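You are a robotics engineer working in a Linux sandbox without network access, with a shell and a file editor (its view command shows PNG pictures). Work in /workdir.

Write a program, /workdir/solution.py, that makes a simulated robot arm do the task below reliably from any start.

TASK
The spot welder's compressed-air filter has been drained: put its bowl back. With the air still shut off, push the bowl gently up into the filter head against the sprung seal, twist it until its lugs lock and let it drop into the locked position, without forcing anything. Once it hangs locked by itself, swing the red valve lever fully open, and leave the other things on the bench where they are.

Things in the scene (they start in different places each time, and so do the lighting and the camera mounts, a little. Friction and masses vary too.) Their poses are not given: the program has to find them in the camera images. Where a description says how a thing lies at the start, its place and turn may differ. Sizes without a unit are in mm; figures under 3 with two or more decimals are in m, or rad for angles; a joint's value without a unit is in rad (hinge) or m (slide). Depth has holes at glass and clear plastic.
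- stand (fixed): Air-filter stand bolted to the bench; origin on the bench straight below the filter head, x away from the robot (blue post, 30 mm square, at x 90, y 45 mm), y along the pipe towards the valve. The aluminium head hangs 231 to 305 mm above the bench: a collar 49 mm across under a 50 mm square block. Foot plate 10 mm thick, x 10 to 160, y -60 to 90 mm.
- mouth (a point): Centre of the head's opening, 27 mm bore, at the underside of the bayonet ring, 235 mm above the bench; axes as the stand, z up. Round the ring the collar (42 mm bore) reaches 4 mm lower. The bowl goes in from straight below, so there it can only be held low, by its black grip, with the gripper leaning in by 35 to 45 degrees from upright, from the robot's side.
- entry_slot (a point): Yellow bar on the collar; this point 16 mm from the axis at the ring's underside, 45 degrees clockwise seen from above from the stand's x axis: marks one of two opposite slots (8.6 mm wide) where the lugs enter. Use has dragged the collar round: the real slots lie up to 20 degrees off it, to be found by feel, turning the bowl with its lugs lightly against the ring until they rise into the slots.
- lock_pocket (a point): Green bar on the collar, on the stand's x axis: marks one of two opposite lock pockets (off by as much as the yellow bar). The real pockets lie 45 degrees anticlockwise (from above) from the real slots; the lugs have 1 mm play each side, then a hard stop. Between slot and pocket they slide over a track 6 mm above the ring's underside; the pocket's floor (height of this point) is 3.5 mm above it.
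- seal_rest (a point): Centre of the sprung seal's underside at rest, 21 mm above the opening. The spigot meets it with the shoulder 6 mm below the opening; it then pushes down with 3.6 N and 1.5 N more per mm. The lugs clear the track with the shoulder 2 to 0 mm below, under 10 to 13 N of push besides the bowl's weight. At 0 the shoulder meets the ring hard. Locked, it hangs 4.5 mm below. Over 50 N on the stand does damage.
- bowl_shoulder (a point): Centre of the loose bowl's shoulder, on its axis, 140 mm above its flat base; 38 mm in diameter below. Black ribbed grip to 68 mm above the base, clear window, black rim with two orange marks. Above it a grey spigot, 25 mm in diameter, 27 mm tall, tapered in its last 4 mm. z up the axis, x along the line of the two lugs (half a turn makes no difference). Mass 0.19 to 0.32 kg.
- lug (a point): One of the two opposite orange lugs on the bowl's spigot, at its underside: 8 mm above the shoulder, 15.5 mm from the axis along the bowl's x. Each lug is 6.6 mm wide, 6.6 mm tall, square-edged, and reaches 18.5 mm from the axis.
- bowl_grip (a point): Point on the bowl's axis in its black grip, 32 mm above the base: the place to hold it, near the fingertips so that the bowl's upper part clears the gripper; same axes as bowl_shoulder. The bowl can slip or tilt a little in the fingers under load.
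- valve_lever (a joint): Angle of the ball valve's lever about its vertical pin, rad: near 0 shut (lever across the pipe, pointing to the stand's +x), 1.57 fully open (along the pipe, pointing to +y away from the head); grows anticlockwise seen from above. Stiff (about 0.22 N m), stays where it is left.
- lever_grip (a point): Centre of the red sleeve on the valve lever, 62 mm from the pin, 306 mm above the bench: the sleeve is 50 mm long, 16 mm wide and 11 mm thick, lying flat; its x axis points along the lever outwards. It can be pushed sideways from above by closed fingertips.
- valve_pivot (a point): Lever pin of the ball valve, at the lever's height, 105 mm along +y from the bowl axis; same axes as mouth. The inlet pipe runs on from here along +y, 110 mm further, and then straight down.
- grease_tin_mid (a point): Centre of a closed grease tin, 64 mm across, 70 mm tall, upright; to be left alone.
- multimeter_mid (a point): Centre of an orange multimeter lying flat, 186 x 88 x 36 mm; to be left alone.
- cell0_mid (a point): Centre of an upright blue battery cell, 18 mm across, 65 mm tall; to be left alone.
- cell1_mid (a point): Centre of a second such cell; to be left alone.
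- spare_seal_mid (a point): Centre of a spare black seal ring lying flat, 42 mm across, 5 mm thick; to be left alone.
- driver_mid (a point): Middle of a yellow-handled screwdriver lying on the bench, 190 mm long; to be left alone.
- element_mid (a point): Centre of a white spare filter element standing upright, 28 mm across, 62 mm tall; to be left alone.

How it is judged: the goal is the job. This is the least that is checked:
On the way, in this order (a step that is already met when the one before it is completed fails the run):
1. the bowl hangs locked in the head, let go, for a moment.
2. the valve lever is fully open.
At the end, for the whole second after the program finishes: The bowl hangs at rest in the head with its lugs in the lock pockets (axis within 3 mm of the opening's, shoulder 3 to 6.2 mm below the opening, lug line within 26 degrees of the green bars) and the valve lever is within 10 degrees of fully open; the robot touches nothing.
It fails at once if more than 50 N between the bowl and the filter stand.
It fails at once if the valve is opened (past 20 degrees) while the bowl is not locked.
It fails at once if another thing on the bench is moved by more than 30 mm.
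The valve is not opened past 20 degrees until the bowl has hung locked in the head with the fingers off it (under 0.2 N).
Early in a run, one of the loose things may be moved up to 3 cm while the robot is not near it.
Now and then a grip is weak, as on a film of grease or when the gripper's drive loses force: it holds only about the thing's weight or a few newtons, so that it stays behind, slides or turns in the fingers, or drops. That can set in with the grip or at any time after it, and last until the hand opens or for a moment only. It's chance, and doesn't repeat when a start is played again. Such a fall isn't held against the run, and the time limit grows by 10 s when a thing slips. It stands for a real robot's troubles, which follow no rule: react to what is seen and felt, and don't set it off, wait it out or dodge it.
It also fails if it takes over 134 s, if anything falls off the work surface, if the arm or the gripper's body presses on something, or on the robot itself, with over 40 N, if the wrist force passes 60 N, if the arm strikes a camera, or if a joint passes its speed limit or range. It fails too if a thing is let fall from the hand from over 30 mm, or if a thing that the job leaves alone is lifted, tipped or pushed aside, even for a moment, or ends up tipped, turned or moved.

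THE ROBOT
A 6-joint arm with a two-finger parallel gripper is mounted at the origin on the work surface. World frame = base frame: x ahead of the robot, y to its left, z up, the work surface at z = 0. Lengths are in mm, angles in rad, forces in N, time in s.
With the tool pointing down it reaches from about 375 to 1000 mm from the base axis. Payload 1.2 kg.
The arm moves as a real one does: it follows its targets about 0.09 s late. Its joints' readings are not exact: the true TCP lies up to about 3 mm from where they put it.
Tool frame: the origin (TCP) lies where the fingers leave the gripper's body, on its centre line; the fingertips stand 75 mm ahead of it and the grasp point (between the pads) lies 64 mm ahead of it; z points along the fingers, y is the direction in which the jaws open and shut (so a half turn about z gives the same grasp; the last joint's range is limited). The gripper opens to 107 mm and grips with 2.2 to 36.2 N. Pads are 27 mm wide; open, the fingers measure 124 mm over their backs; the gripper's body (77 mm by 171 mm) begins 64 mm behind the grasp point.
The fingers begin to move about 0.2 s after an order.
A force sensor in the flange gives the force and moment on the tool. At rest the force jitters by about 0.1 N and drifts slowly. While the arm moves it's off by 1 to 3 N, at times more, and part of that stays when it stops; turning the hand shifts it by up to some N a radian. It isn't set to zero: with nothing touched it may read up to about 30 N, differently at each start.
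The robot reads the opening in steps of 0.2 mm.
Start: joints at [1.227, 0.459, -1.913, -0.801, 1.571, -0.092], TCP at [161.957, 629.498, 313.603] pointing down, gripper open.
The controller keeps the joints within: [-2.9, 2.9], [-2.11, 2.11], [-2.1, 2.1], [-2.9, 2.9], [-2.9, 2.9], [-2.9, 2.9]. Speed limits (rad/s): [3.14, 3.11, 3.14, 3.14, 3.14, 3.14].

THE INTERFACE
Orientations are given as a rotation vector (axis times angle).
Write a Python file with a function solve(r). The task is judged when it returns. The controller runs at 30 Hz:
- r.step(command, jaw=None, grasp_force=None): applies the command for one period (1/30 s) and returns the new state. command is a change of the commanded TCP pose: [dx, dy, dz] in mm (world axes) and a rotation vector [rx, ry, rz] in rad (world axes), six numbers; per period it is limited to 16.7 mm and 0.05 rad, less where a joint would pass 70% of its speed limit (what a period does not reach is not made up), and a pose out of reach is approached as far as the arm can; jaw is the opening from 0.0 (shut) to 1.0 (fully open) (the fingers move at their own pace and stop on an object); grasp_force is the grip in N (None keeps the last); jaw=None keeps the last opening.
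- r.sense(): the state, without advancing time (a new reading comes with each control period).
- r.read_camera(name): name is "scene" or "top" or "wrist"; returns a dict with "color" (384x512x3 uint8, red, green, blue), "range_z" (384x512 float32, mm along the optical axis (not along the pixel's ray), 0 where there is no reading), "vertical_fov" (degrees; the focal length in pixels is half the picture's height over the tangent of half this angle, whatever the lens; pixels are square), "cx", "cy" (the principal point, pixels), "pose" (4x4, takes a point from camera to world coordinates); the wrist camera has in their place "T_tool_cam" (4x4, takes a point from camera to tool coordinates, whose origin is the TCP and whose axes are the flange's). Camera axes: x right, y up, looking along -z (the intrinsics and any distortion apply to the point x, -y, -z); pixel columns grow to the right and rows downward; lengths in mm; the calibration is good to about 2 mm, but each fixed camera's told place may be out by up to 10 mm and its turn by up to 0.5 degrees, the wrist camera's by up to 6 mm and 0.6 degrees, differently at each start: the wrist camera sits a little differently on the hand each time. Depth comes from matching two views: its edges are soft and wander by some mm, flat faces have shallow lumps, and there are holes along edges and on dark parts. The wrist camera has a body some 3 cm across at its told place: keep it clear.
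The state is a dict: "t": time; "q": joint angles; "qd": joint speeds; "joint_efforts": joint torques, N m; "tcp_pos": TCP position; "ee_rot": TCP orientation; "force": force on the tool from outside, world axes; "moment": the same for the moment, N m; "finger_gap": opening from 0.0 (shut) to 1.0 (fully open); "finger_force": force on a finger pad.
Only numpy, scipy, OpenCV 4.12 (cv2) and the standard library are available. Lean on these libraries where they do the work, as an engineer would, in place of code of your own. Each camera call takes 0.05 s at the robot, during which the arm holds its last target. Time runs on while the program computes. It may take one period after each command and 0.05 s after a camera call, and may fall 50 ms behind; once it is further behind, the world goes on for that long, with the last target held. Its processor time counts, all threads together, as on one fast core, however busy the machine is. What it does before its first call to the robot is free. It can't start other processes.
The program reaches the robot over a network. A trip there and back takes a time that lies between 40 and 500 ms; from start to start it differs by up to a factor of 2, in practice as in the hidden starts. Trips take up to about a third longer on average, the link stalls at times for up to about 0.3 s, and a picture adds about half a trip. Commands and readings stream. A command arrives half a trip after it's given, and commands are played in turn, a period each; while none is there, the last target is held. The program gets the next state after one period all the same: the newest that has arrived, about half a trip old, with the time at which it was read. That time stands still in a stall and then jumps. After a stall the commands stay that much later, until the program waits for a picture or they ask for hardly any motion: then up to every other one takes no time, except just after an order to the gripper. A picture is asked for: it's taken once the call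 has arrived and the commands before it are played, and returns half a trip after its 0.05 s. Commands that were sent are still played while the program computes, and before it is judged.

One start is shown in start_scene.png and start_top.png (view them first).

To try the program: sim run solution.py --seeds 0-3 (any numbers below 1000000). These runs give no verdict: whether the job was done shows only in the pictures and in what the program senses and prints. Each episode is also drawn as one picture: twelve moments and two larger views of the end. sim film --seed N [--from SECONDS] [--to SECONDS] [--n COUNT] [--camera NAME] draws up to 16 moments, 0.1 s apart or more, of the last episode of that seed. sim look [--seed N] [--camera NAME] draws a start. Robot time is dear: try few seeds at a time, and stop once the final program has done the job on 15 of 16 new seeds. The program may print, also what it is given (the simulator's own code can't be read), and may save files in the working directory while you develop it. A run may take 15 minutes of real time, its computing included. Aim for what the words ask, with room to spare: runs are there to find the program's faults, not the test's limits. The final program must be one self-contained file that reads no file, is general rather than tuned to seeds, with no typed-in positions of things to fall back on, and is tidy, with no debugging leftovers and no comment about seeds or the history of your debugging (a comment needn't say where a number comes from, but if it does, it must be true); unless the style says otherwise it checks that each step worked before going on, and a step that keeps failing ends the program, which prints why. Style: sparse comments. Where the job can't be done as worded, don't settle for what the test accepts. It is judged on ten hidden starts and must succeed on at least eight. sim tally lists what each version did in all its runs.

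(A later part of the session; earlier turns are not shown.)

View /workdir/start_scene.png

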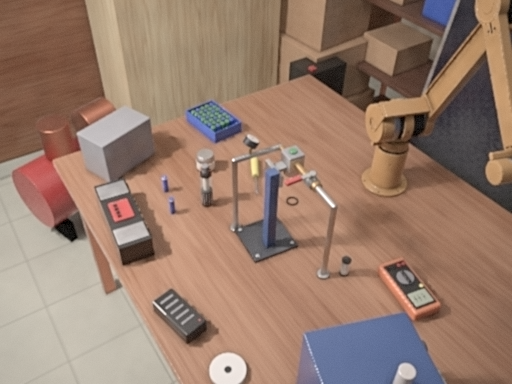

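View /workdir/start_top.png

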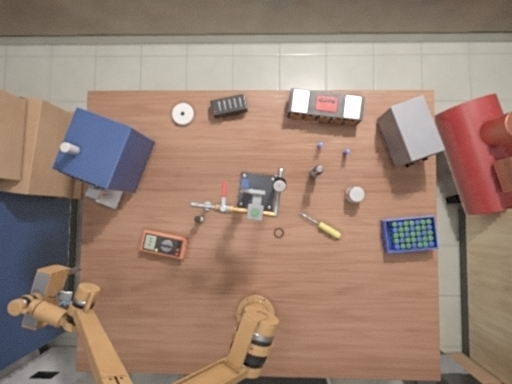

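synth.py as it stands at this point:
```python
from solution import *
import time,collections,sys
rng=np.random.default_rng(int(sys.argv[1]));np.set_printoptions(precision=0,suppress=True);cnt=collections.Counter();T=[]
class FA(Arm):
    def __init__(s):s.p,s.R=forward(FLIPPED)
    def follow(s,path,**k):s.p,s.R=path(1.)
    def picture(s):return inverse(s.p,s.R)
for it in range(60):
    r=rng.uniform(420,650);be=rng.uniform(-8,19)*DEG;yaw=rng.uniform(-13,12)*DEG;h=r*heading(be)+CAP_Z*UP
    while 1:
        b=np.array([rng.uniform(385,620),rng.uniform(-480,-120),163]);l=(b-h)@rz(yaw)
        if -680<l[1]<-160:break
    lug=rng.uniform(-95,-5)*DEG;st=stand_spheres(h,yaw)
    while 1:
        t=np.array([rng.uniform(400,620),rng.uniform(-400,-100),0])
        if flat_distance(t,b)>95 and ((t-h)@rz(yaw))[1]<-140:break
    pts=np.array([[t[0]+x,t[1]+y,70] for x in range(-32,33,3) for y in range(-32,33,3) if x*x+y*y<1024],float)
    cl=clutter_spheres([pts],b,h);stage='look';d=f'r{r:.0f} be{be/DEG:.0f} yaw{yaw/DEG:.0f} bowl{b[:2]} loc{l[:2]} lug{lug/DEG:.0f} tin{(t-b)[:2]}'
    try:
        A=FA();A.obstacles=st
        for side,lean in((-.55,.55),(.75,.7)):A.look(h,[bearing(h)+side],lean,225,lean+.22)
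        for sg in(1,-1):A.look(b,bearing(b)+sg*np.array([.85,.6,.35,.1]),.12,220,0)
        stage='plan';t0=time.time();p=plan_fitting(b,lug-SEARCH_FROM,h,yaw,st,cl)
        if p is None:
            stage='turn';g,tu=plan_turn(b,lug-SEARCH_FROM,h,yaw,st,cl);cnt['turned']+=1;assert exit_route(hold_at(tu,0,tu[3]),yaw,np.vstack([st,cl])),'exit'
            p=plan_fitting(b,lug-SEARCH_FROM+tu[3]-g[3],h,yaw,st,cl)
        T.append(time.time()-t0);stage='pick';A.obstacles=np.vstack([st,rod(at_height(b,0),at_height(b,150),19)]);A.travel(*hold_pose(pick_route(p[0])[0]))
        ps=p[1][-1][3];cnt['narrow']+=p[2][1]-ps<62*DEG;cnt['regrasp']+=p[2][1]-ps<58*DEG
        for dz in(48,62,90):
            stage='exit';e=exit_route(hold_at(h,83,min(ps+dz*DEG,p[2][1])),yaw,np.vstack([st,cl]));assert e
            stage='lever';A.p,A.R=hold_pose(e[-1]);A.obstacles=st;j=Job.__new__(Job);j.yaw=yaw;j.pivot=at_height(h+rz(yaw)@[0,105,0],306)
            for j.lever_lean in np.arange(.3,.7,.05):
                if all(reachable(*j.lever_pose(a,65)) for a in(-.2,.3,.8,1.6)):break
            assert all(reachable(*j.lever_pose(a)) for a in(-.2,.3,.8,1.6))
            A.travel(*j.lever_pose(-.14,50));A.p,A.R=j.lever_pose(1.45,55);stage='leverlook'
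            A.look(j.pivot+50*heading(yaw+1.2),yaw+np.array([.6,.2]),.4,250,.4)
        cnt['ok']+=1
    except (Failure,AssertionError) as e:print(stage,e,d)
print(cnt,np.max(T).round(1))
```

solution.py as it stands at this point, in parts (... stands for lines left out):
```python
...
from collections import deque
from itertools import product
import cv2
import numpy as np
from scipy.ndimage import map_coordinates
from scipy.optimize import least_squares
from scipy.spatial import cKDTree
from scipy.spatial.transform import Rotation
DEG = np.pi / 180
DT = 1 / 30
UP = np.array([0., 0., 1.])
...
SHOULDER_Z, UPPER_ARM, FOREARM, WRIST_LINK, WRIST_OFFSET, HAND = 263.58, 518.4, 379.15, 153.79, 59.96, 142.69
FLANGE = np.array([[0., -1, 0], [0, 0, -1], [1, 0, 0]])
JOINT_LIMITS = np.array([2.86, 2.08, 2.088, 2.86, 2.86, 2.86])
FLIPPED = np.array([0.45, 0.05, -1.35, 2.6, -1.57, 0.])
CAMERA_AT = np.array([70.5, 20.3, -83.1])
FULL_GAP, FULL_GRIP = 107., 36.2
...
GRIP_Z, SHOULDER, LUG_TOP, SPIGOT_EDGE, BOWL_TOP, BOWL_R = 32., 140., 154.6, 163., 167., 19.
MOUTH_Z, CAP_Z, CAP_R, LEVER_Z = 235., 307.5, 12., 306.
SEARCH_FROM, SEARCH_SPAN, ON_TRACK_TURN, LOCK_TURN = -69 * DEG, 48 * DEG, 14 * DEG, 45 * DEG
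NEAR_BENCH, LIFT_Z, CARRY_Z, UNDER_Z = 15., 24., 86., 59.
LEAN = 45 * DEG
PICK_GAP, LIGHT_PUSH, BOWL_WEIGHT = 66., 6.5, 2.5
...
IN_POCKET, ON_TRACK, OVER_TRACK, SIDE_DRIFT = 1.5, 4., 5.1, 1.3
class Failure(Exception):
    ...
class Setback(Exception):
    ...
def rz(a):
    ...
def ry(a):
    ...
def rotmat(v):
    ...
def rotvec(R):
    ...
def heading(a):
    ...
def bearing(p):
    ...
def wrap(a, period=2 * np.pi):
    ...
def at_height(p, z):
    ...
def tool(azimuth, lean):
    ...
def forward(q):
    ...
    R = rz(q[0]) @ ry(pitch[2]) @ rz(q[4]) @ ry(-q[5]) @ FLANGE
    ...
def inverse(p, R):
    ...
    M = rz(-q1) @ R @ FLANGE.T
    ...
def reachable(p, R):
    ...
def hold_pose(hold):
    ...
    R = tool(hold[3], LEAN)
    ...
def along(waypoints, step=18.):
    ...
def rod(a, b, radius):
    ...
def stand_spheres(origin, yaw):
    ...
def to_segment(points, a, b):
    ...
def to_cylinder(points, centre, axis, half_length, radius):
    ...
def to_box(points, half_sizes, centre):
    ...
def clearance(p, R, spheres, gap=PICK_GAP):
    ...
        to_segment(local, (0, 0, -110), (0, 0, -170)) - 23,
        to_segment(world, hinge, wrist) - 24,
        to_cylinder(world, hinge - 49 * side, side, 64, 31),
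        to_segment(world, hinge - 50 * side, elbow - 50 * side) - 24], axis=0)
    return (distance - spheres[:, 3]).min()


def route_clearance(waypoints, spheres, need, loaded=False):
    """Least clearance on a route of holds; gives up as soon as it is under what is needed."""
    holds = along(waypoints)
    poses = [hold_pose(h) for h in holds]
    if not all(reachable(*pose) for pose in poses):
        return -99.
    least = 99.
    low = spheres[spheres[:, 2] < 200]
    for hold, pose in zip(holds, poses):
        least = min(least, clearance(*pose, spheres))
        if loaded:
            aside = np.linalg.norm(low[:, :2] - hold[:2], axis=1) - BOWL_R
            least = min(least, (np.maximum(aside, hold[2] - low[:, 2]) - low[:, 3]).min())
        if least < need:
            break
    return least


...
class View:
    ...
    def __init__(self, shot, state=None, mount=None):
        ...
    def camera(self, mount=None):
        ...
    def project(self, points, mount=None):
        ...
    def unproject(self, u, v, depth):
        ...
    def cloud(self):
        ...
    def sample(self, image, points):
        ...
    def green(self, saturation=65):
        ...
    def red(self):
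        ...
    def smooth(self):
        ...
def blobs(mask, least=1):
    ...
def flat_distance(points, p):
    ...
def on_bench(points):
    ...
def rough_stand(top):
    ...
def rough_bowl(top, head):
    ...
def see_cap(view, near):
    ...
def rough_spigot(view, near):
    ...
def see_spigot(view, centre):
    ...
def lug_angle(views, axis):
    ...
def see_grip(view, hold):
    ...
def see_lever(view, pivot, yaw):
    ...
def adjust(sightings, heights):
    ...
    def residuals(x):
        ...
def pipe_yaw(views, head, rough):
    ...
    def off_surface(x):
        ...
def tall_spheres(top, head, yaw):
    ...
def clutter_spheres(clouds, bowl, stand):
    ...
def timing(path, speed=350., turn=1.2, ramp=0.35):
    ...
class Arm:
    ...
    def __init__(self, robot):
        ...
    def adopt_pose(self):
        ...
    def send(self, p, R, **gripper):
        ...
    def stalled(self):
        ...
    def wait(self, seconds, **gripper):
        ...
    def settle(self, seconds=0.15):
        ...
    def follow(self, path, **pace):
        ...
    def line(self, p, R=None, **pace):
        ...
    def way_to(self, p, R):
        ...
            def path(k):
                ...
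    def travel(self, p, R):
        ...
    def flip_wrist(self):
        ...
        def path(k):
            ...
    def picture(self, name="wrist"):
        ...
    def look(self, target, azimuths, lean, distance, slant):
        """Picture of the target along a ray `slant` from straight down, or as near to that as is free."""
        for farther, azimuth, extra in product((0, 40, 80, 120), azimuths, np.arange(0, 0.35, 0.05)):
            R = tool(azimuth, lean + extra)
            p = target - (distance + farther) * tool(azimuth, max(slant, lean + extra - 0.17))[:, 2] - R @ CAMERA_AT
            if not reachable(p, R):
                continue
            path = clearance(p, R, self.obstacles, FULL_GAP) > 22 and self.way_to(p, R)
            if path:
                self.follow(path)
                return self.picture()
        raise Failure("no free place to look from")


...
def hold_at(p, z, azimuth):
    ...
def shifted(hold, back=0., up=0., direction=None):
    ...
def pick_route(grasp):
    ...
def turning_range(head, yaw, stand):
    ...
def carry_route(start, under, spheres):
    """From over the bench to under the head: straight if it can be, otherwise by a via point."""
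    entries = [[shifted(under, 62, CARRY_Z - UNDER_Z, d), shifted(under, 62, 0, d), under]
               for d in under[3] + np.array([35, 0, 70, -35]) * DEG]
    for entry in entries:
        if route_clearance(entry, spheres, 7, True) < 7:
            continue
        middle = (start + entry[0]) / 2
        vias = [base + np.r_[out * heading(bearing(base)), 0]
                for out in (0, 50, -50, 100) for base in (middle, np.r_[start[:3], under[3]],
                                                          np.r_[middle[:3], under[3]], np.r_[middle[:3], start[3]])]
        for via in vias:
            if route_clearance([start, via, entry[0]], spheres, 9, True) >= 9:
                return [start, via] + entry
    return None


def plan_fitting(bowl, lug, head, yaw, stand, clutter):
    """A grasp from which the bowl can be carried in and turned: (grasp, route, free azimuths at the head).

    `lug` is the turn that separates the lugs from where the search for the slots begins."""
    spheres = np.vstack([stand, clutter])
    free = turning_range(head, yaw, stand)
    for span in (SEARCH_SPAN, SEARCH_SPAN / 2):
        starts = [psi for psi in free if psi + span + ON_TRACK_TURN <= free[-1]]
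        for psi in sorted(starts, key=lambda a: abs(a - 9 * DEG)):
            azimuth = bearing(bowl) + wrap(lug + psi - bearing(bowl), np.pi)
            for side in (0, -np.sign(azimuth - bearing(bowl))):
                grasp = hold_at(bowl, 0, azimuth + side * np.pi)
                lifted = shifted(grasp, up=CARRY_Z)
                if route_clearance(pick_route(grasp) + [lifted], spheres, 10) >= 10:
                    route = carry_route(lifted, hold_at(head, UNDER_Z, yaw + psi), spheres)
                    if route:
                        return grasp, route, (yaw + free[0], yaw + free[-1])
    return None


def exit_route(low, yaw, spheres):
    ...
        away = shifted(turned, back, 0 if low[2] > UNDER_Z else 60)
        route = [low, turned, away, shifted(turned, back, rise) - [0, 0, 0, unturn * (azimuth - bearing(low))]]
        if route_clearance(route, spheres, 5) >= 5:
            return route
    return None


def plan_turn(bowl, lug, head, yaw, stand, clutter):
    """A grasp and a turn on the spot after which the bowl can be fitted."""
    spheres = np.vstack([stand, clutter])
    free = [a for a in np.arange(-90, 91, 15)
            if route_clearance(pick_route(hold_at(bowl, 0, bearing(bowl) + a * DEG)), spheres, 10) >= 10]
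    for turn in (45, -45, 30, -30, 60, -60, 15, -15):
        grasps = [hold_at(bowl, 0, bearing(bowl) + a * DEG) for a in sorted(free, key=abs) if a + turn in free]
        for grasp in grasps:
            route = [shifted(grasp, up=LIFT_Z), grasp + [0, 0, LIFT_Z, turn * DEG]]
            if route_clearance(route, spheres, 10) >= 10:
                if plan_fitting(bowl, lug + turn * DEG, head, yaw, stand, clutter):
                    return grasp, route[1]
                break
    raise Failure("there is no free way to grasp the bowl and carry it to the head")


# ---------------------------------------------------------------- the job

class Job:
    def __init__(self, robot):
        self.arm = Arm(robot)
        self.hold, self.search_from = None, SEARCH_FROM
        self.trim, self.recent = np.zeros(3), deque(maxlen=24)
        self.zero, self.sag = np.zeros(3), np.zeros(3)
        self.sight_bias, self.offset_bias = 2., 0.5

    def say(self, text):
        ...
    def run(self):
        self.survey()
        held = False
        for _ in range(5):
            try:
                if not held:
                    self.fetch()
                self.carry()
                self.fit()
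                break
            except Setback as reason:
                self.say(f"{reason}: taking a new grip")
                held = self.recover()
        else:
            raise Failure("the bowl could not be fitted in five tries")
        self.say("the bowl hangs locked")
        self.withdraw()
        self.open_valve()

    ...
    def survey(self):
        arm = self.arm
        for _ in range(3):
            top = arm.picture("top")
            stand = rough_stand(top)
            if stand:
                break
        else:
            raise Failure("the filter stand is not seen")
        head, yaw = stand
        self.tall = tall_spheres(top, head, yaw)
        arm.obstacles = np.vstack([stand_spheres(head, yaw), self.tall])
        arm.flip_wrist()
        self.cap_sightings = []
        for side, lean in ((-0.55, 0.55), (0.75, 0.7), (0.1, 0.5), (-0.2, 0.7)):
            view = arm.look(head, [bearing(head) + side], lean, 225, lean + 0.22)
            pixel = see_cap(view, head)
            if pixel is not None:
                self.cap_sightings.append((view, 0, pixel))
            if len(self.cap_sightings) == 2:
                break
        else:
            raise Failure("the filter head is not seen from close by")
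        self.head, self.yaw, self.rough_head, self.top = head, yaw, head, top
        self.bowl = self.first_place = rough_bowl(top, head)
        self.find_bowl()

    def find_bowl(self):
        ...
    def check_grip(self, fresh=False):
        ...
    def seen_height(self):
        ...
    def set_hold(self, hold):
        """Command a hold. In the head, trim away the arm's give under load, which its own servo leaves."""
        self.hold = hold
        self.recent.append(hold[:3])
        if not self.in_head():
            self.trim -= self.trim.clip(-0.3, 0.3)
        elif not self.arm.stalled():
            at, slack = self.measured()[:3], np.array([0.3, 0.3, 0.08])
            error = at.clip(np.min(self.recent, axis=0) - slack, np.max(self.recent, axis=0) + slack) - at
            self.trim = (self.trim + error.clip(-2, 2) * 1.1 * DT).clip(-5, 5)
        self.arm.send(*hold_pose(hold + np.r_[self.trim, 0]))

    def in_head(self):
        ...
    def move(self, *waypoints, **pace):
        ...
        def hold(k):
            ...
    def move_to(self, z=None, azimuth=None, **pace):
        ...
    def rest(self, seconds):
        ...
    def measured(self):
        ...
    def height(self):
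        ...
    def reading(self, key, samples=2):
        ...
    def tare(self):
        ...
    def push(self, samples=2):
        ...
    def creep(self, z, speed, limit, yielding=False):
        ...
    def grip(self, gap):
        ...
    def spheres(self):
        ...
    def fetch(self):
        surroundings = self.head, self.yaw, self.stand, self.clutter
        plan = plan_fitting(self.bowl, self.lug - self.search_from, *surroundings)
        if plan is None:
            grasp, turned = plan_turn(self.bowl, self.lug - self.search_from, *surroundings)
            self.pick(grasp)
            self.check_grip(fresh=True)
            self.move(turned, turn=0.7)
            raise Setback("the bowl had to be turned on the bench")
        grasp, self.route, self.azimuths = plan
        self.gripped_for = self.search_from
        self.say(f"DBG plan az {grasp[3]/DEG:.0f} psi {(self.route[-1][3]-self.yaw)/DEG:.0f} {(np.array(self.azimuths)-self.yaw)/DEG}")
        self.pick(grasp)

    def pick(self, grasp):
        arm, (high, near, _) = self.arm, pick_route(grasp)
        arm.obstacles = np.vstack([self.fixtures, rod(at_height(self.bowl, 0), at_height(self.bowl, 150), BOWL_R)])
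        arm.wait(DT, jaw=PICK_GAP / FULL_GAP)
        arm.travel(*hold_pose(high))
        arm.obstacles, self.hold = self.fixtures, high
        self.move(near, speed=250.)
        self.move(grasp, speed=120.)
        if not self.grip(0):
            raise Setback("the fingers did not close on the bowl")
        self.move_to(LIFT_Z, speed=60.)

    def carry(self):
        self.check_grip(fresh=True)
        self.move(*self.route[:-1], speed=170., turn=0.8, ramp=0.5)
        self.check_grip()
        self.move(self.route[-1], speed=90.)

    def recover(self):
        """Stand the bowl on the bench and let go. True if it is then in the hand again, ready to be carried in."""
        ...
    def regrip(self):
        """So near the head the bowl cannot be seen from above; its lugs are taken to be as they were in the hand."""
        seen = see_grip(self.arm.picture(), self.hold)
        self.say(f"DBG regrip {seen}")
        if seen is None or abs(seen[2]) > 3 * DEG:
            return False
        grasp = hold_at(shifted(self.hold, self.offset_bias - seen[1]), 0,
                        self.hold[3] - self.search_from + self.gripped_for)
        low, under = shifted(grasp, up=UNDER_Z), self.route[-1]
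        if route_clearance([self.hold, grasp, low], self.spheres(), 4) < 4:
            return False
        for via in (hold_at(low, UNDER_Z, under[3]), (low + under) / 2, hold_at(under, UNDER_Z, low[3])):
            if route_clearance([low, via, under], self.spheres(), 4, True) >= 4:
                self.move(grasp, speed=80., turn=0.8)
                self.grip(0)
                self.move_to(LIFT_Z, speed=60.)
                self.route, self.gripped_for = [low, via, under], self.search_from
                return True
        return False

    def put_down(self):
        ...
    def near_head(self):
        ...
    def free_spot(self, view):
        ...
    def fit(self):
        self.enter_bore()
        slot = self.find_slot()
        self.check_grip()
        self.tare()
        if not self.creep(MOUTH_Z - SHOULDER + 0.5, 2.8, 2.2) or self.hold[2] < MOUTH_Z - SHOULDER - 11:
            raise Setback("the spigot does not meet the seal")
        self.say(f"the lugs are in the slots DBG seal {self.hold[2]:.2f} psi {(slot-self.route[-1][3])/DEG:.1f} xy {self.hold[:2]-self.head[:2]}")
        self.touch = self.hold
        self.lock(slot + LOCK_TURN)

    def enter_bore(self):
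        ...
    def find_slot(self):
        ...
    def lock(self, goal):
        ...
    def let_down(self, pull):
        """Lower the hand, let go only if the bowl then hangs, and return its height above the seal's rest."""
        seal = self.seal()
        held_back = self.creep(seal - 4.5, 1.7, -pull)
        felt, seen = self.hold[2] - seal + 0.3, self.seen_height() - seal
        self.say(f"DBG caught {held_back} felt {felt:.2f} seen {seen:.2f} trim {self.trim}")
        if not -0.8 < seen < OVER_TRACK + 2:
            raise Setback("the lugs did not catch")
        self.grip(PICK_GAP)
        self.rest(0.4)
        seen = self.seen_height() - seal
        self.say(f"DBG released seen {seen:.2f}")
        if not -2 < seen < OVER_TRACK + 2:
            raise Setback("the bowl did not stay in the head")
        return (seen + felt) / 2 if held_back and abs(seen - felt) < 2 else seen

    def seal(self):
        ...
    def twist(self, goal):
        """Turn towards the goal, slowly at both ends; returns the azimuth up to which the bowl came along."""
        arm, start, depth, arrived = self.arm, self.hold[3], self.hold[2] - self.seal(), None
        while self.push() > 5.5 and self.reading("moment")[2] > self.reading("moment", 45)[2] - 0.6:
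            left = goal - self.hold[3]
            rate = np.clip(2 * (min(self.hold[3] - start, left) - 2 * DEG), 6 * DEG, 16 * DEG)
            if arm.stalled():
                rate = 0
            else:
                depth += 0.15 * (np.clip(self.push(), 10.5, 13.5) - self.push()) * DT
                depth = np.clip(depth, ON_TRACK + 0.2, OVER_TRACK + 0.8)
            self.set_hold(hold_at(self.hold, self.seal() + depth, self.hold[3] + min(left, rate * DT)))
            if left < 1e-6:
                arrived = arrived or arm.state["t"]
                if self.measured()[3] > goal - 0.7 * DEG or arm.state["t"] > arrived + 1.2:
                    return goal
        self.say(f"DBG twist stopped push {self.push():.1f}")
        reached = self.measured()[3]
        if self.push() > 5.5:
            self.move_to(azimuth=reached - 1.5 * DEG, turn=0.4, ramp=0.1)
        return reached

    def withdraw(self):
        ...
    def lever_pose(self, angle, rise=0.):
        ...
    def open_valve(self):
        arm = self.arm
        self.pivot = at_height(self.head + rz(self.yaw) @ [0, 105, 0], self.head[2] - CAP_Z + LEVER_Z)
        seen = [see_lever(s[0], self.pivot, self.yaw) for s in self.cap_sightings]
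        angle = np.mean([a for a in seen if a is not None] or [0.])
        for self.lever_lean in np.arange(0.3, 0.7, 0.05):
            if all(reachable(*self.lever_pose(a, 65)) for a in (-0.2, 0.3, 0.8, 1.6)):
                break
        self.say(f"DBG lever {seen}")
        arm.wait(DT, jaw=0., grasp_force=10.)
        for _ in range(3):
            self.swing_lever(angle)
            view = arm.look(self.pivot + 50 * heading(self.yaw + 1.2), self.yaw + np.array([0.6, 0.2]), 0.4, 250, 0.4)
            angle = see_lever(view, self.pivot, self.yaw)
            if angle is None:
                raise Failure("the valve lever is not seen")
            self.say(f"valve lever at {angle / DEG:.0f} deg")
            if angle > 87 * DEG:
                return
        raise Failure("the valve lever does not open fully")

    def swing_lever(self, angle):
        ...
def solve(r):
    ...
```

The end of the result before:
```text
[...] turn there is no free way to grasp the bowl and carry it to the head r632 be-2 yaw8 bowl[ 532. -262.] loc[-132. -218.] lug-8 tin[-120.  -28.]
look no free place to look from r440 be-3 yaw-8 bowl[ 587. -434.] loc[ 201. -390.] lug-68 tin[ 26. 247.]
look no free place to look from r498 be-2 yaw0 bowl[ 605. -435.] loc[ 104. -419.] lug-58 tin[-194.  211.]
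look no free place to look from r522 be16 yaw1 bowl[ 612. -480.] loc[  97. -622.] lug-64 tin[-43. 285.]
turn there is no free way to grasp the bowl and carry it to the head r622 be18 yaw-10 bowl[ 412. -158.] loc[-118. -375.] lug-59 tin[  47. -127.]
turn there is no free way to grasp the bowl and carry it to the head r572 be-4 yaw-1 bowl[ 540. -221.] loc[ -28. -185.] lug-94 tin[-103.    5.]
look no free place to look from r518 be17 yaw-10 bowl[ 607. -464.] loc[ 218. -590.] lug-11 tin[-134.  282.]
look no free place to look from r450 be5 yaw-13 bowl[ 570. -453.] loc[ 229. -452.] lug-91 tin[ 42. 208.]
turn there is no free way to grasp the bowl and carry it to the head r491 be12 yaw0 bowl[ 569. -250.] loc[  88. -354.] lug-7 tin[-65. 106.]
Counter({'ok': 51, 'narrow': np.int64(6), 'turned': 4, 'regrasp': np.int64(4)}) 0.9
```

```bash
cd /workdir; python3 - <<'E'
s=open('core.py').read()
def rep(a,b,n=1):
    global s
    assert s.count(a)>=1,a
    s=s.replace(a,b)
rep('''        for farther, azimuth, extra in product((0, 40, 80, 120), azimuths, np.arange(0, 0.35, 0.05)):
''','''        options = product((0, -30, 40, 80, 120), azimuths, np.arange(0, 0.65, 0.05))
        for farther, azimuth, extra in sorted(options, key=lambda o: abs(o[0]) / 100 + abs(o[1] - azimuths[0]) + 3 * o[2]):
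''')
open('core.py','w').write(s)
s=open('job.py').read()
rep("np.arange(-90, 91, 15)","np.arange(-105, 106, 15)");rep("(45, -45, 30, -30, 60, -60, 15, -15)","(45, -45, 30, -30, 60, -60, 15, -15, 75, -75, 90, -90)")
rep("route = [shifted(grasp, up=LIFT_Z), grasp + [0, 0, LIFT_Z, turn * DEG]]","route = [shifted(grasp, up=LIFT_Z), grasp + [0, 0, LIFT_Z, turn * DEG]]")
open('job.py','w').write(s)
E
cat core.py job.py > solution.py; for i in 1 2 3; do OMP_NUM_THREADS=1 python3 synth.py $i > s$i.txt 2>&1 & done; wait; cat s1.txt s2.txt s3.txt
mk(){ (cat solution.py inj.py; echo "$2"; cat devwrap.py) > $1; }
mk t2.py "weaken('twist',1.8)"; mk t3.py "weaken('find_slot',2)"; mk t4.py "weaken('lock',0.3)"
sim run t2.py --seeds 11; sim run t3.py --seeds 12; sim run t4.py --seeds 13
```

```text
turn there is no free way to grasp the bowl and carry it to the head r478 be-5 yaw-1 bowl[ 535. -342.] loc[  65. -297.] lug-6 tin[-64. 104.]
Counter({'ok': 59, 'narrow': np.int64(13), 'regrasp': np.int64(13), 'turned': 9}) 0.5
turn there is no free way to grasp the bowl and carry it to the head r455 be3 yaw1 bowl[ 611. -224.] loc[ 151. -248.] lug-29 tin[  3. -95.]
turn there is no free way to grasp the bowl and carry it to the head r644 be1 yaw4 bowl[ 557. -385.] loc[-112. -393.] lug-94 tin[-120.   31.]
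turn there is no free way to grasp the bowl and carry it to the head r623 be8 yaw10 bowl[ 531. -147.] loc[-127. -220.] lug-49 tin[-130.  -23.]
turn there is no free way to grasp the bowl and carry it to the head r452 be17 yaw-12 bowl[ 551. -203.] loc[ 188. -307.] lug-46 tin[-130.   47.]
turn there is no free way to grasp the bowl and carry it to the head r619 be-7 yaw-2 bowl[ 548. -292.] loc[ -61. -217.] lug-80 tin[-94.  69.]
Counter({'ok': 55, 'narrow': np.int64(14), 'regrasp': np.int64(11), 'turned': 4}) 0.6
turn there is no free way to grasp the bowl and carry it to the head r632 be-2 yaw8 bowl[ 532. -262.] loc[-132. -218.] lug-8 tin[-120.  -28.]
turn there is no free way to grasp the bowl and carry it to the head r622 be18 yaw-10 bowl[ 412. -158.] loc[-118. -375.] lug-59 tin[  47. -127.]
turn there is no free way to grasp the bowl and carry it to the head r572 be-4 yaw-1 bowl[ 540. -221.] loc[ -28. -185.] lug-94 tin[-103.    5.]
turn there is no free way to grasp the bowl and carry it to the head r491 be12 yaw0 bowl[ 569. -250.] loc[  88. -354.] lug-7 tin[-65. 106.]
Counter({'ok': 56, 'narrow': np.int64(8), 'regrasp': np.int64(6), 'turned': 5}) 0.5
seed 11: ran (97.97 s, 0.57 s of it while the program computed)
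  peaks (forces smoothed over 0.04 s; joint_speed as a share of its limit): {'wrist_N': 21.61, 'joint_speed': 0.55}
  printed:
      12.9 s  head at [442.7  44.1], turned -10 deg; bowl at [ 421.3 -107.8], lugs at -61 deg
      12.9 s  DBG plan az 63 psi 55 [ 55. 110.]
      20.2 s  DBG grip [-10.71   0.51   0.34] ff 6.8
      20.2 s  the bowl has slid in the fingers: taking a new grip
      21.2 s  DBG put_down [ 421.27 -107.79   24.      1.11] (np.float64(13.417163513637606), np.float64(0.6121125253551196), np.float64(0.006979836724178917))
      33.3 s  head at [442.8  44. ], turned -10 deg; bowl at [ 422.3 -108.6], lugs at -61 deg
      33.3 s  DBG plan az 63 psi 55 [ 55. 110.]
      40.5 s  DBG grip [1.64 1.   0.29] ff 36.2
      43.0 s  DBG grip [2.2  0.81 0.17] ff 36.2
      55.0 s  DBG ring 81.25
      55.9 s  DBG grip [1.9  1.06 0.21] ff 36.2
      59.0 s  the lugs are in the slots DBG seal 89.34 psi 11.9 xy [0. 0.]
      61.9 s  DBG pushed 4.99 push 12.9 trim [0.   0.   0.04]
    INJECT weak 63.6
      64.1 s  DBG twist stopped push -0.3
      64.1 s  DBG twisted 28.3 7.30 push 7.3 trim [0.   0.   0.04]
      65.2 s  DBG caught True felt 7.80 seen 4.04 trim [-0.04  0.   -0.25]
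      67.4 s  DBG released seen 3.67
      67.4 s  the lugs rest on the track: twisting on with a new grip
      72.1 s  DBG pushed 5.48 push 14.6 trim [-0.04 -0.01  0.55]
      75.7 s  DBG twisted 0.0 4.84 push 11.8 trim [-0.04 -0.01  0.1 ]
      79.6 s  DBG caught True felt 1.44 seen 1.63 trim [-0.04 -0.01  0.1 ]
      81.8 s  DBG released seen 1.72
      81.8 s  the bowl hangs locked
      84.4 s  DBG lever [np.float64(0.018491230930428815), np.float64(-0.06680205513659104)]
      92.9 s  DBG lever end 91.2
      96.0 s  valve lever at 91 deg
      96.0 s  done: the bowl is locked and the valve is open
    log 97372 t 96.275
seed 11 drawn, picture: /workdir/pics/film_37_11.png
1 run
seed 12: ran (113.87 s, 0.42 s of it while the program computed)
  peaks (forces smoothed over 0.04 s; joint_speed as a share of its limit): {'wrist_N': 20.86, 'joint_speed': 0.51}
  printed:
      14.8 s  head at [579.7 168.4], turned -7 deg; bowl at [ 508.4 -427.5], lugs at -76 deg
      14.8 s  DBG plan az 3 psi 10 [-10. 110.]
      21.6 s  DBG grip [ 3.17 -0.16 -0.16] ff 36.2
      26.9 s  DBG grip [ 3.21 -0.13 -0.04] ff 36.2
    INJECT weak 35.475
      40.3 s  DBG ring 81.33
      41.3 s  DBG grip [ 0.88 -0.78 -1.06] ff 2.2
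      46.5 s  the spigot does not meet the seal: taking a new grip
      51.2 s  DBG put_down [579.68 168.35  59.     0.11] (np.float64(48.59671633527258), np.float64(-2.881237124401873), np.float64(0.01163381567501325))
      58.1 s  DBG regrip (np.float64(13.385468147676853), np.float64(-3.2078804597768085), np.float64(0.010727459919517037))
      61.2 s  DBG grip [ 4.01 -1.34 -0.42] ff 36.2
      63.0 s  DBG grip [ 4.03 -1.53 -0.5 ] ff 36.2
      74.8 s  DBG false slot 3.5 78.67 80.81
      77.4 s  DBG ring 80.85
      78.4 s  DBG grip [ 4.53 -1.38 -0.13] ff 36.2
      81.4 s  the lugs are in the slots DBG seal 88.74 psi 8.4 xy [0.   0.34]
      85.3 s  DBG pushed 4.88 push 15.5 trim [0.01 0.   0.49]
      90.1 s  DBG twisted 0.0 4.99 push 9.9 trim [ 0.02 -0.   -0.31]
      94.9 s  DBG caught True felt 1.82 seen 1.16 trim [-0.1  -0.06 -1.79]
      97.4 s  DBG released seen 1.10
      97.4 s  the bowl hangs locked
      99.8 s  DBG lever [np.float64(0.057606500933653534), np.float64(-0.03097069581859609)]
     108.7 s  DBG lever end 91.6
     111.8 s  valve lever at 92 deg
     111.8 s  done: the bowl is locked and the valve is open
    log 10072 t 112.1667
seed 12 drawn, picture: /workdir/pics/film_38_12.png
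1 run
seed 13: ran (110.37 s, 0.41 s of it while the program computed)
  peaks (forces smoothed over 0.04 s; joint_speed as a share of its limit): {'wrist_N': 18.99, 'joint_speed': 0.53}
  printed:
      13.5 s  head at [517.3 104. ], turned -5 deg; bowl at [ 562.7 -277.9], lugs at -89 deg
      13.5 s  DBG plan az 10 psi 30 [-10. 110.]
      20.4 s  DBG grip [2.92 1.07 0.37] ff 36.2
      24.4 s  DBG grip [3.16 1.07 0.11] ff 36.2
      36.3 s  DBG ring 80.72
      37.2 s  DBG grip [3.45 1.1  0.14] ff 36.2
      40.5 s  the lugs are in the slots DBG seal 88.83 psi 12.2 xy [0. 0.]
    INJECT weak 40.7833
      43.1 s  DBG pushed 4.93 push 0.2 trim [-0.    0.    0.02]
      43.1 s  DBG twisted 45.0 4.93 push 0.2 trim [-0.    0.    0.02]
      49.9 s  DBG caught False felt -4.20 seen -9.46 trim [0. 0. 0.]
      49.9 s  the lugs did not catch: taking a new grip
      52.9 s  DBG put_down [517.25 103.97  59.     0.65] (np.float64(57.13922660128772), np.float64(-0.3628506876746651), np.float64(0.0090069595643883))
      59.7 s  DBG regrip (np.float64(13.466760135303407), np.float64(-0.5063291087837044), np.float64(0.009091153533005627))
      62.7 s  DBG grip [2.77 1.23 0.08] ff 36.2
      64.4 s  DBG grip [3.12 1.09 0.2 ] ff 36.2
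      76.0 s  DBG ring 81.07
      76.9 s  DBG grip [3.06 1.19 0.05] ff 36.2
      80.2 s  the lugs are in the slots DBG seal 89.15 psi 11.8 xy [0. 0.]
      82.9 s  DBG pushed 4.98 push 11.4 trim [0.   0.   0.04]
      87.5 s  DBG twisted 0.0 5.64 push 15.4 trim [0.   0.   0.64]
      92.5 s  DBG caught True felt 1.29 seen 0.84 trim [ 0.    0.15 -2.92]
      94.7 s  DBG released seen 0.47
      94.7 s  the bowl hangs locked
      97.2 s  DBG lever [np.float64(-0.022222689056218534), np.float64(-0.10165461685436203)]
     105.4 s  DBG lever end 90.4
     108.4 s  valve lever at 92 deg
     108.4 s  done: the bowl is locked and the valve is open
    log 26820 t 108.7
seed 13 drawn, picture: /workdir/pics/film_39_13.png
1 run
```

```bash
cd /workdir; python3 - <<'E'
s=open('core.py').read()
def rep(a,b,n=1):
    global s
    assert s.count(a)>=1,a
    s=s.replace(a,b)
rep('''need, loaded=False):
    """Least clearance on a route of holds; gives up as soon as it is under what is needed."""''','''need, sink=None):
    """Least clearance on a route of holds; gives up as soon as it is under what is needed.

    With `sink` the bowl is in the hand and has to stay clear even if it slides down that far."""''')
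rep("        if loaded:\n","        if sink is not None:\n");rep("hold[2] - low[:, 2])","hold[2] - sink - low[:, 2])")
rep('''    for entry in entries:
        if route_clearance(entry, spheres, 7, True) < 7:
            continue
''','''    entries = [entry for entry in entries if route_clearance(entry, spheres, 7, 0) >= 7]
    for sink, entry in product((60, 0), entries):
''')
rep("spheres, 9, True) >= 9","spheres, 9, sink) >= 9")
rep("for out in (0, 50, -50, 100)","for out in (0, -50, 50, -100, 100)")
rep("                lifted = shifted(grasp, up=CARRY_Z)","                lifted = shifted(grasp, up=CARRY_Z)")
open('core.py','w').write(s)
s=open('job.py').read()
rep("self.spheres(), 4, True)","self.spheres(), 4, 0)")
a=s.index('def plan_turn');b=s.index('# ---------------------------------------------------------------- the job')
s=s[:a]+'''def plan_turn(bowl, lug, head, yaw, stand, clutter):
    """A grasp, at the top of the grip to clear things near by, and a turn after which the bowl can be fitted."""
    spheres = np.vstack([stand, clutter])
    grasps = {a: hold_at(bowl, 28, bearing(bowl) + a * DEG) for a in sorted(range(-105, 106, 15), key=abs)}
    grasps = {a: grasp for a, grasp in grasps.items() if route_clearance(pick_route(grasp), spheres, 10) >= 10}
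    for turn in (45, -45, 30, -30, 60, -60, 15, -15, 75, -75, 90, -90):
        routes = ([shifted(grasp, up=LIFT_Z), shifted(grasps[a + turn], up=LIFT_Z)]
                  for a, grasp in grasps.items() if a + turn in grasps)
        route = next((route for route in routes if route_clearance(route, spheres, 10) >= 10), None)
        if route and plan_fitting(bowl, lug + turn * DEG, head, yaw, stand, clutter):
            return shifted(route[0], up=-LIFT_Z), route[1]
    raise Failure("there is no free way to grasp the bowl and carry it to the head")


'''+s[b:]
rep('''            self.check_grip(fresh=True)
            self.move(turned''','''            self.move(turned''')
rep('''            raise Setback("the fingers did not close on the bowl")
        self.move_to(LIFT_Z, speed=60.)''','''            raise Setback("the fingers did not close on the bowl")
        self.move_to(grasp[2] + LIFT_Z, speed=60.)''')
rep('''        self.hold = hold
        self.recent.append''','''        if self.bearing_bowl and max(s["finger_force"] for s in self.arm.history[-8:]) < FULL_GRIP / 3:
            raise Setback("the grip has lost its force")
        self.hold = hold
        self.recent.append''')
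rep("self.hold, self.search_from = None, SEARCH_FROM","self.hold, self.search_from, self.bearing_bowl = None, SEARCH_FROM, False")
rep('''    def carry(self):
''','''    def carry(self):
        self.bearing_bowl = True
''')
rep('''                held = self.recover()''','''                self.bearing_bowl = False
                held = self.recover()''')
rep("        self.touch = self.hold\n","        self.touch, self.bearing_bowl = self.hold, False\n")
rep('''        held_back = self.creep(seal - 4.5, 1.7, -pull)
        felt, seen = self.hold[2] - seal + 0.3, self.seen_height() - seal
        self.say(f"DBG caught {held_back} felt {felt:.2f} seen {seen:.2f} trim {self.trim}")
        if not -0.8 < seen < OVER_TRACK + 2:
            raise Setback("the lugs did not catch")
''','''        for _ in range(3):
            held_back = self.creep(seal - 4.5, 1.7, -pull)
            felt, seen = self.hold[2] - seal + 0.3, self.seen_height() - seal
            self.say(f"DBG caught {held_back} felt {felt:.2f} seen {seen:.2f} trim {self.trim}")
            if not held_back or felt < seen + 2:
                break
        if not max(-0.8, felt - 2) < seen < OVER_TRACK + 2:
            raise Setback("the lugs did not catch")
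''')
rep('''            self.move_to(azimuth=reached - 1.5 * DEG, turn=0.4, ramp=0.1)
        return reached''','''            self.move_to(azimuth=reached - 1.5 * DEG, turn=0.4, ramp=0.1)
        self.rest(0.7)
        return reached''')
s=s.replace("bearing_bowl","carrying")
open('job.py','w').write(s)
E
cat core.py job.py > solution.py; sed -i 's/hold_at(tu,0,tu\[3\])/hold_at(tu,28,tu[3])/' synth.py; for i in 1 2 3; do OMP_NUM_THREADS=1 python3 synth.py $i > s$i.txt 2>&1 & done; wait; cat s1.txt s2.txt s3.txt
mk(){ (cat solution.py inj.py; echo "$2"; cat devwrap.py) > $1; }
mk t5.py "weaken('carry',2.5)
_p=plan_fitting;_n=[]
def plan_fitting(*a):
    _n.append(1);return None if len(_n)==1 else _p(*a)"
cat solution.py devwrap.py > dev.py
sim run t5.py --seeds 14; sim run dev.py --seeds 15-20
```

```text
Counter({'ok': 60, 'narrow': np.int64(13), 'regrasp': np.int64(13), 'turned': 10}) 1.1
turn there is no free way to grasp the bowl and carry it to the head r455 be3 yaw1 bowl[ 611. -224.] loc[ 151. -248.] lug-29 tin[  3. -95.]
turn there is no free way to grasp the bowl and carry it to the head r623 be8 yaw10 bowl[ 531. -147.] loc[-127. -220.] lug-49 tin[-130.  -23.]
Counter({'ok': 58, 'narrow': np.int64(16), 'regrasp': np.int64(13), 'turned': 7}) 1.5
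turn there is no free way to grasp the bowl and carry it to the head r622 be18 yaw-10 bowl[ 412. -158.] loc[-118. -375.] lug-59 tin[  47. -127.]
turn there is no free way to grasp the bowl and carry it to the head r572 be-4 yaw-1 bowl[ 540. -221.] loc[ -28. -185.] lug-94 tin[-103.    5.]
Counter({'ok': 58, 'narrow': np.int64(8), 'turned': 7, 'regrasp': np.int64(6)}) 0.9
seed 14: ran (118.44 s, 0.48 s of it while the program computed)
  peaks (forces smoothed over 0.04 s; joint_speed as a share of its limit): {'wrist_N': 20.98, 'joint_speed': 0.51}
  printed:
      14.6 s  head at [498.2 -76.7], turned 8 deg; bowl at [ 440.5 -313.8], lugs at -42 deg
      21.9 s  the bowl had to be turned on the bench: taking a new grip
      23.0 s  DBG put_down [ 440.54 -313.84   52.      0.69] (np.float64(26.565795163066017), np.float64(0.3037912513446041), np.float64(-0.0023833366718209567))
      34.7 s  head at [498.3 -76.7], turned 8 deg; bowl at [ 441.4 -315.3], lugs at 3 deg
      34.7 s  DBG plan az -68 psi 40 [-10. 100.]
      40.7 s  DBG grip [ 4.35  0.17 -0.28] ff 36.2
    INJECT weak 42.825
      43.6 s  the grip has lost its force: taking a new grip
      44.6 s  DBG put_down [ 485.39 -155.89   86.      0.63] (np.float64(90.69735681513586), np.float64(0.03413492724312871), np.float64(-0.001920410286093637))
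      50.5 s  DBG regrip (np.float64(13.220682047645182), np.float64(0.2229748985104895), np.float64(0.008290786352752634))
      53.8 s  DBG grip [2.64 0.35 0.35] ff 36.2
      55.8 s  DBG grip [2.57 0.3  0.33] ff 36.2
      69.1 s  DBG ring 80.41
      70.1 s  DBG grip [2.89 0.27 1.01] ff 36.2
      73.5 s  the lugs are in the slots DBG seal 88.64 psi 18.6 xy [0. 0.]
      76.4 s  DBG pushed 4.98 push 16.1 trim [0.   0.   0.15]
      79.3 s  DBG twist stopped push 5.5
      80.0 s  DBG twisted 19.0 3.64 push -0.0 trim [-0.07  0.   -1.02]
      83.1 s  DBG caught True felt 3.70 seen 3.30 trim [-0.07  0.   -0.46]
      85.7 s  DBG released seen 3.21
      85.7 s  the lugs rest on the track: twisting on with a new grip
      90.8 s  DBG pushed 5.45 push 12.6 trim [-0.05  0.03  0.57]
      93.2 s  DBG twist stopped push 9.8
      94.3 s  DBG twisted 4.5 5.47 push 11.0 trim [-0.05  0.02  0.26]
      98.4 s  DBG caught True felt 2.30 seen 1.58 trim [-0.05  0.02  0.05]
     101.1 s  DBG released seen 1.23
     101.1 s  the bowl hangs locked
     104.2 s  DBG lever [np.float64(0.09693298962144202), np.float64(-0.0033548133542574687)]
     113.2 s  DBG lever end 92.3
     116.4 s  valve lever at 92 deg
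     116.4 s  done: the bowl is locked and the valve is open
    log 23159 t 116.7417
seed 14 drawn, picture: /workdir/pics/film_40_14.png
1 run
seed 15: ran (85.51 s, 0.2 s of it while the program computed)
  peaks (forces smoothed over 0.04 s; joint_speed as a share of its limit): {'wrist_N': 31.61, 'joint_speed': 0.51}
  printed:
      14.9 s  head at [511.6 159.3], turned -10 deg; bowl at [ 614.3 -262.7], lugs at -61 deg
      14.9 s  DBG plan az 23 psi 15 [ -5. 110.]
      21.8 s  DBG grip [ 2.28 -0.51 -0.43] ff 36.2
      26.9 s  DBG grip [ 2.88  0.09 -1.31] ff 35.8
      31.3 s  the spigot met the ring
      32.6 s  DBG grip [ 3.06  0.4  -1.21] ff 35.8
      34.5 s  the spigot met the ring
      35.8 s  DBG grip [ 3.09  0.46 -1.3 ] ff 35.9
      38.0 s  the spigot met the ring
      39.2 s  DBG grip [ 3.02  0.27 -0.94] ff 36.0
      49.3 s  DBG ring 81.03
      50.4 s  DBG grip [ 2.4  -0.17 -1.  ] ff 36.0
      53.9 s  the lugs are in the slots DBG seal 89.34 psi 11.6 xy [-0.29  3.49]
      56.7 s  DBG pushed 5.04 push 10.8 trim [0.   0.   0.11]
      61.4 s  DBG twisted 0.0 5.31 push 12.7 trim [0.   0.   0.27]
      65.7 s  DBG caught True felt 1.76 seen 1.56 trim [0.   0.   0.12]
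      68.3 s  DBG released seen 1.73
      68.3 s  the bowl hangs locked
      70.8 s  DBG lever [np.float64(-0.03427659351390869), np.float64(-0.09935896013011736)]
      80.3 s  DBG lever end 91.8
      83.5 s  valve lever at 91 deg
      83.5 s  done: the bowl is locked and the valve is open
    log 2205 t 83.7417
seed 16: ran (70.73 s, 0.34 s of it while the program computed)
  peaks (forces smoothed over 0.04 s; joint_speed as a share of its limit): {'wrist_N': 18.63, 'joint_speed': 0.51}
  printed:
      13.4 s  head at [605.7  64.1], turned -3 deg; bowl at [ 458.4 -324.9], lugs at -32 deg
      13.4 s  DBG plan az 47 psi 10 [-10. 100.]
      20.6 s  DBG grip [ 1.95 -0.34  0.27] ff 36.2
      24.8 s  DBG grip [ 2.   -0.48  0.18] ff 36.2
      36.6 s  DBG ring 82.37
      37.4 s  DBG grip [ 1.87 -0.28 -0.32] ff 36.2
      40.7 s  the lugs are in the slots DBG seal 90.59 psi 7.5 xy [-0.06  0.  ]
      43.7 s  DBG pushed 4.95 push 15.2 trim [0.   0.   0.12]
      48.5 s  DBG twisted 0.0 4.74 push 11.0 trim [-0.01  0.    1.35]
      53.4 s  DBG caught True felt 1.49 seen 1.64 trim [-0.38  0.   -0.45]
      55.5 s  DBG released seen 1.32
      55.5 s  the bowl hangs locked
      58.0 s  DBG lever [np.float64(0.003046551063258872), np.float64(-0.10838940597801552)]
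      65.8 s  DBG lever end 89.5
      68.8 s  valve lever at 91 deg
      68.8 s  done: the bowl is locked and the valve is open
    log 567 t 69.0917
seed 17: ran (66.04 s, 0.48 s of it while the program computed)
  peaks (forces smoothed over 0.04 s; joint_speed as a share of its limit): {'wrist_N': 17.68, 'joint_speed': 0.53}
  printed:
      13.2 s  head at [596.7 -48.9], turned -3 deg; bowl at [ 474.5 -321.4], lugs at -61 deg
      13.2 s  DBG plan az 18 psi 10 [-10.  95.]
      19.9 s  DBG grip [ 2.27 -0.46  0.09] ff 36.2
      23.1 s  DBG grip [ 2.28 -0.6   0.04] ff 36.2
      34.8 s  DBG grip [ 2.62 -0.49  0.02] ff 36.2
      37.5 s  the lugs are in the slots DBG seal 90.12 psi 2.0 xy [0. 0.]
      40.2 s  DBG pushed 5.04 push 14.6 trim [0.   0.   0.02]
      44.8 s  DBG twisted 0.0 5.74 push 13.8 trim [-0.    0.    0.44]
      49.1 s  DBG caught True felt 1.36 seen 0.92 trim [-0.    0.    0.13]
      51.1 s  DBG released seen 0.94
      51.1 s  the bowl hangs locked
      53.6 s  DBG lever [np.float64(0.058138184773625645), np.float64(-0.06622484458664765)]
      61.3 s  DBG lever end 89.3
      64.2 s  valve lever at 91 deg
      64.2 s  done: the bowl is locked and the valve is open
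    log 28303 t 64.4833
seed 18: ran (73.68 s, 0.52 s of it while the program computed)
  peaks (forces smoothed over 0.04 s; joint_speed as a share of its limit): {'wrist_N': 16.49, 'joint_speed': 0.52}
  printed:
      14.7 s  head at [576.4  88.4], turned -9 deg; bowl at [ 473.  -224.1], lugs at -56 deg
      14.7 s  DBG plan az 23 psi 10 [-10. 110.]
      21.8 s  DBG grip [ 3.38 -0.83  0.38] ff 36.2
      25.7 s  DBG grip [ 3.21 -0.68  0.34] ff 36.2
      38.5 s  DBG ring 82.08
      39.5 s  DBG grip [ 3.34 -0.78  0.21] ff 36.2
      42.8 s  the lugs are in the slots DBG seal 90.28 psi 10.0 xy [0. 0.]
      45.6 s  DBG pushed 5.06 push 13.2 trim [0.   0.   0.18]
      50.4 s  DBG twisted 0.0 5.39 push 11.9 trim [-0.04  0.    0.34]
      54.7 s  DBG caught True felt 1.50 seen 1.15 trim [-0.04  0.    0.13]
      57.2 s  DBG released seen 1.64
      57.2 s  the bowl hangs locked
      59.7 s  DBG lever [np.float64(0.046048786444250214), np.float64(-0.04265117898389353)]
      68.4 s  DBG lever end 90.6
      71.6 s  valve lever at 92 deg
      71.6 s  done: the bowl is locked and the valve is open
    log 14353 t 71.8667
seed 19: ran (73.56 s, 0.19 s of it while the program computed)
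  peaks (forces smoothed over 0.04 s; joint_speed as a share of its limit): {'wrist_N': 17.45, 'joint_speed': 0.51}
  printed:
      14.2 s  head at [587.7 109.6], turned -10 deg; bowl at [516.4 -95.1], lugs at -46 deg
      14.2 s  DBG plan az 33 psi 10 [-10. 110.]
      21.2 s  DBG grip [2.48 0.6  0.31] ff 36.2
      24.4 s  DBG grip [2.94 0.7  0.57] ff 36.2
      37.4 s  DBG ring 82.00
      38.6 s  DBG grip [3.08 0.71 0.2 ] ff 36.2
      42.0 s  the lugs are in the slots DBG seal 90.24 psi 10.1 xy [0. 0.]
      44.9 s  DBG pushed 5.00 push 13.4 trim [0.   0.   0.16]
      49.8 s  DBG twisted 0.0 5.39 push 12.7 trim [-0.    0.    0.31]
      54.3 s  DBG caught True felt 1.55 seen 0.87 trim [-0.    0.    0.07]
      56.8 s  DBG released seen 1.03
      56.8 s  the bowl hangs locked
      59.3 s  DBG lever [np.float64(0.0028486282997226622), np.float64(-0.07216827703157172)]
      68.2 s  DBG lever end 91.0
      71.5 s  valve lever at 92 deg
      71.5 s  done: the bowl is locked and the valve is open
    log 28155 t 71.6333
seed 20: ran (90.71 s, 0.6 s of it while the program computed)
  peaks (forces smoothed over 0.04 s; joint_speed as a share of its limit): {'wrist_N': 21.01, 'joint_speed': 0.6}
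  printed:
      13.6 s  head at [457.3  18.5], turned 0 deg; bowl at [ 463.9 -172.2], lugs at -31 deg
      21.8 s  the bowl had to be turned on the bench: taking a new grip
      22.7 s  DBG put_down [ 463.92 -172.21   52.      0.43] (np.float64(13.429247313234379), np.float64(-3.5511531924228272), np.float64(0.050407161104071264))
      33.4 s  head at [457.3  18.9], turned 0 deg; bowl at [ 457.1 -175.7], lugs at -75 deg
      33.4 s  DBG plan az 29 psi 35 [ 35. 110.]
      40.3 s  DBG grip [ 2.41 -0.8  -0.37] ff 36.2
      43.1 s  DBG grip [ 2.75 -0.9  -0.27] ff 36.2
      54.9 s  DBG ring 81.17
      56.0 s  DBG grip [ 2.74 -0.79 -0.38] ff 36.2
      59.1 s  the lugs are in the slots DBG seal 89.11 psi 8.9 xy [0. 0.]
      61.8 s  DBG pushed 4.92 push 11.9 trim [0.   0.   0.05]
      66.7 s  DBG twisted 0.0 4.84 push 12.0 trim [ 0.   -0.    0.86]
      71.5 s  DBG caught True felt 1.61 seen 1.20 trim [ 0.   -0.   -0.72]
      74.0 s  DBG released seen 0.63
      74.0 s  the bowl hangs locked
      76.5 s  DBG lever [np.float64(-0.0014404845377928507), np.float64(-0.11056880953114212)]
      85.6 s  DBG lever end 91.9
      88.7 s  valve lever at 92 deg
      88.7 s  done: the bowl is locked and the valve is open
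    log 25069 t 88.975
seed 15 drawn, picture: /workdir/pics/film_46_15.png
seed 16 drawn, picture: /workdir/pics/film_46_16.png
seed 17 drawn, picture: /workdir/pics/film_46_17.png
seed 18 drawn, picture: /workdir/pics/film_46_18.png
seed 19 drawn, picture: /workdir/pics/film_46_19.png
seed 20 drawn, picture: /workdir/pics/film_46_20.png
6 run
```

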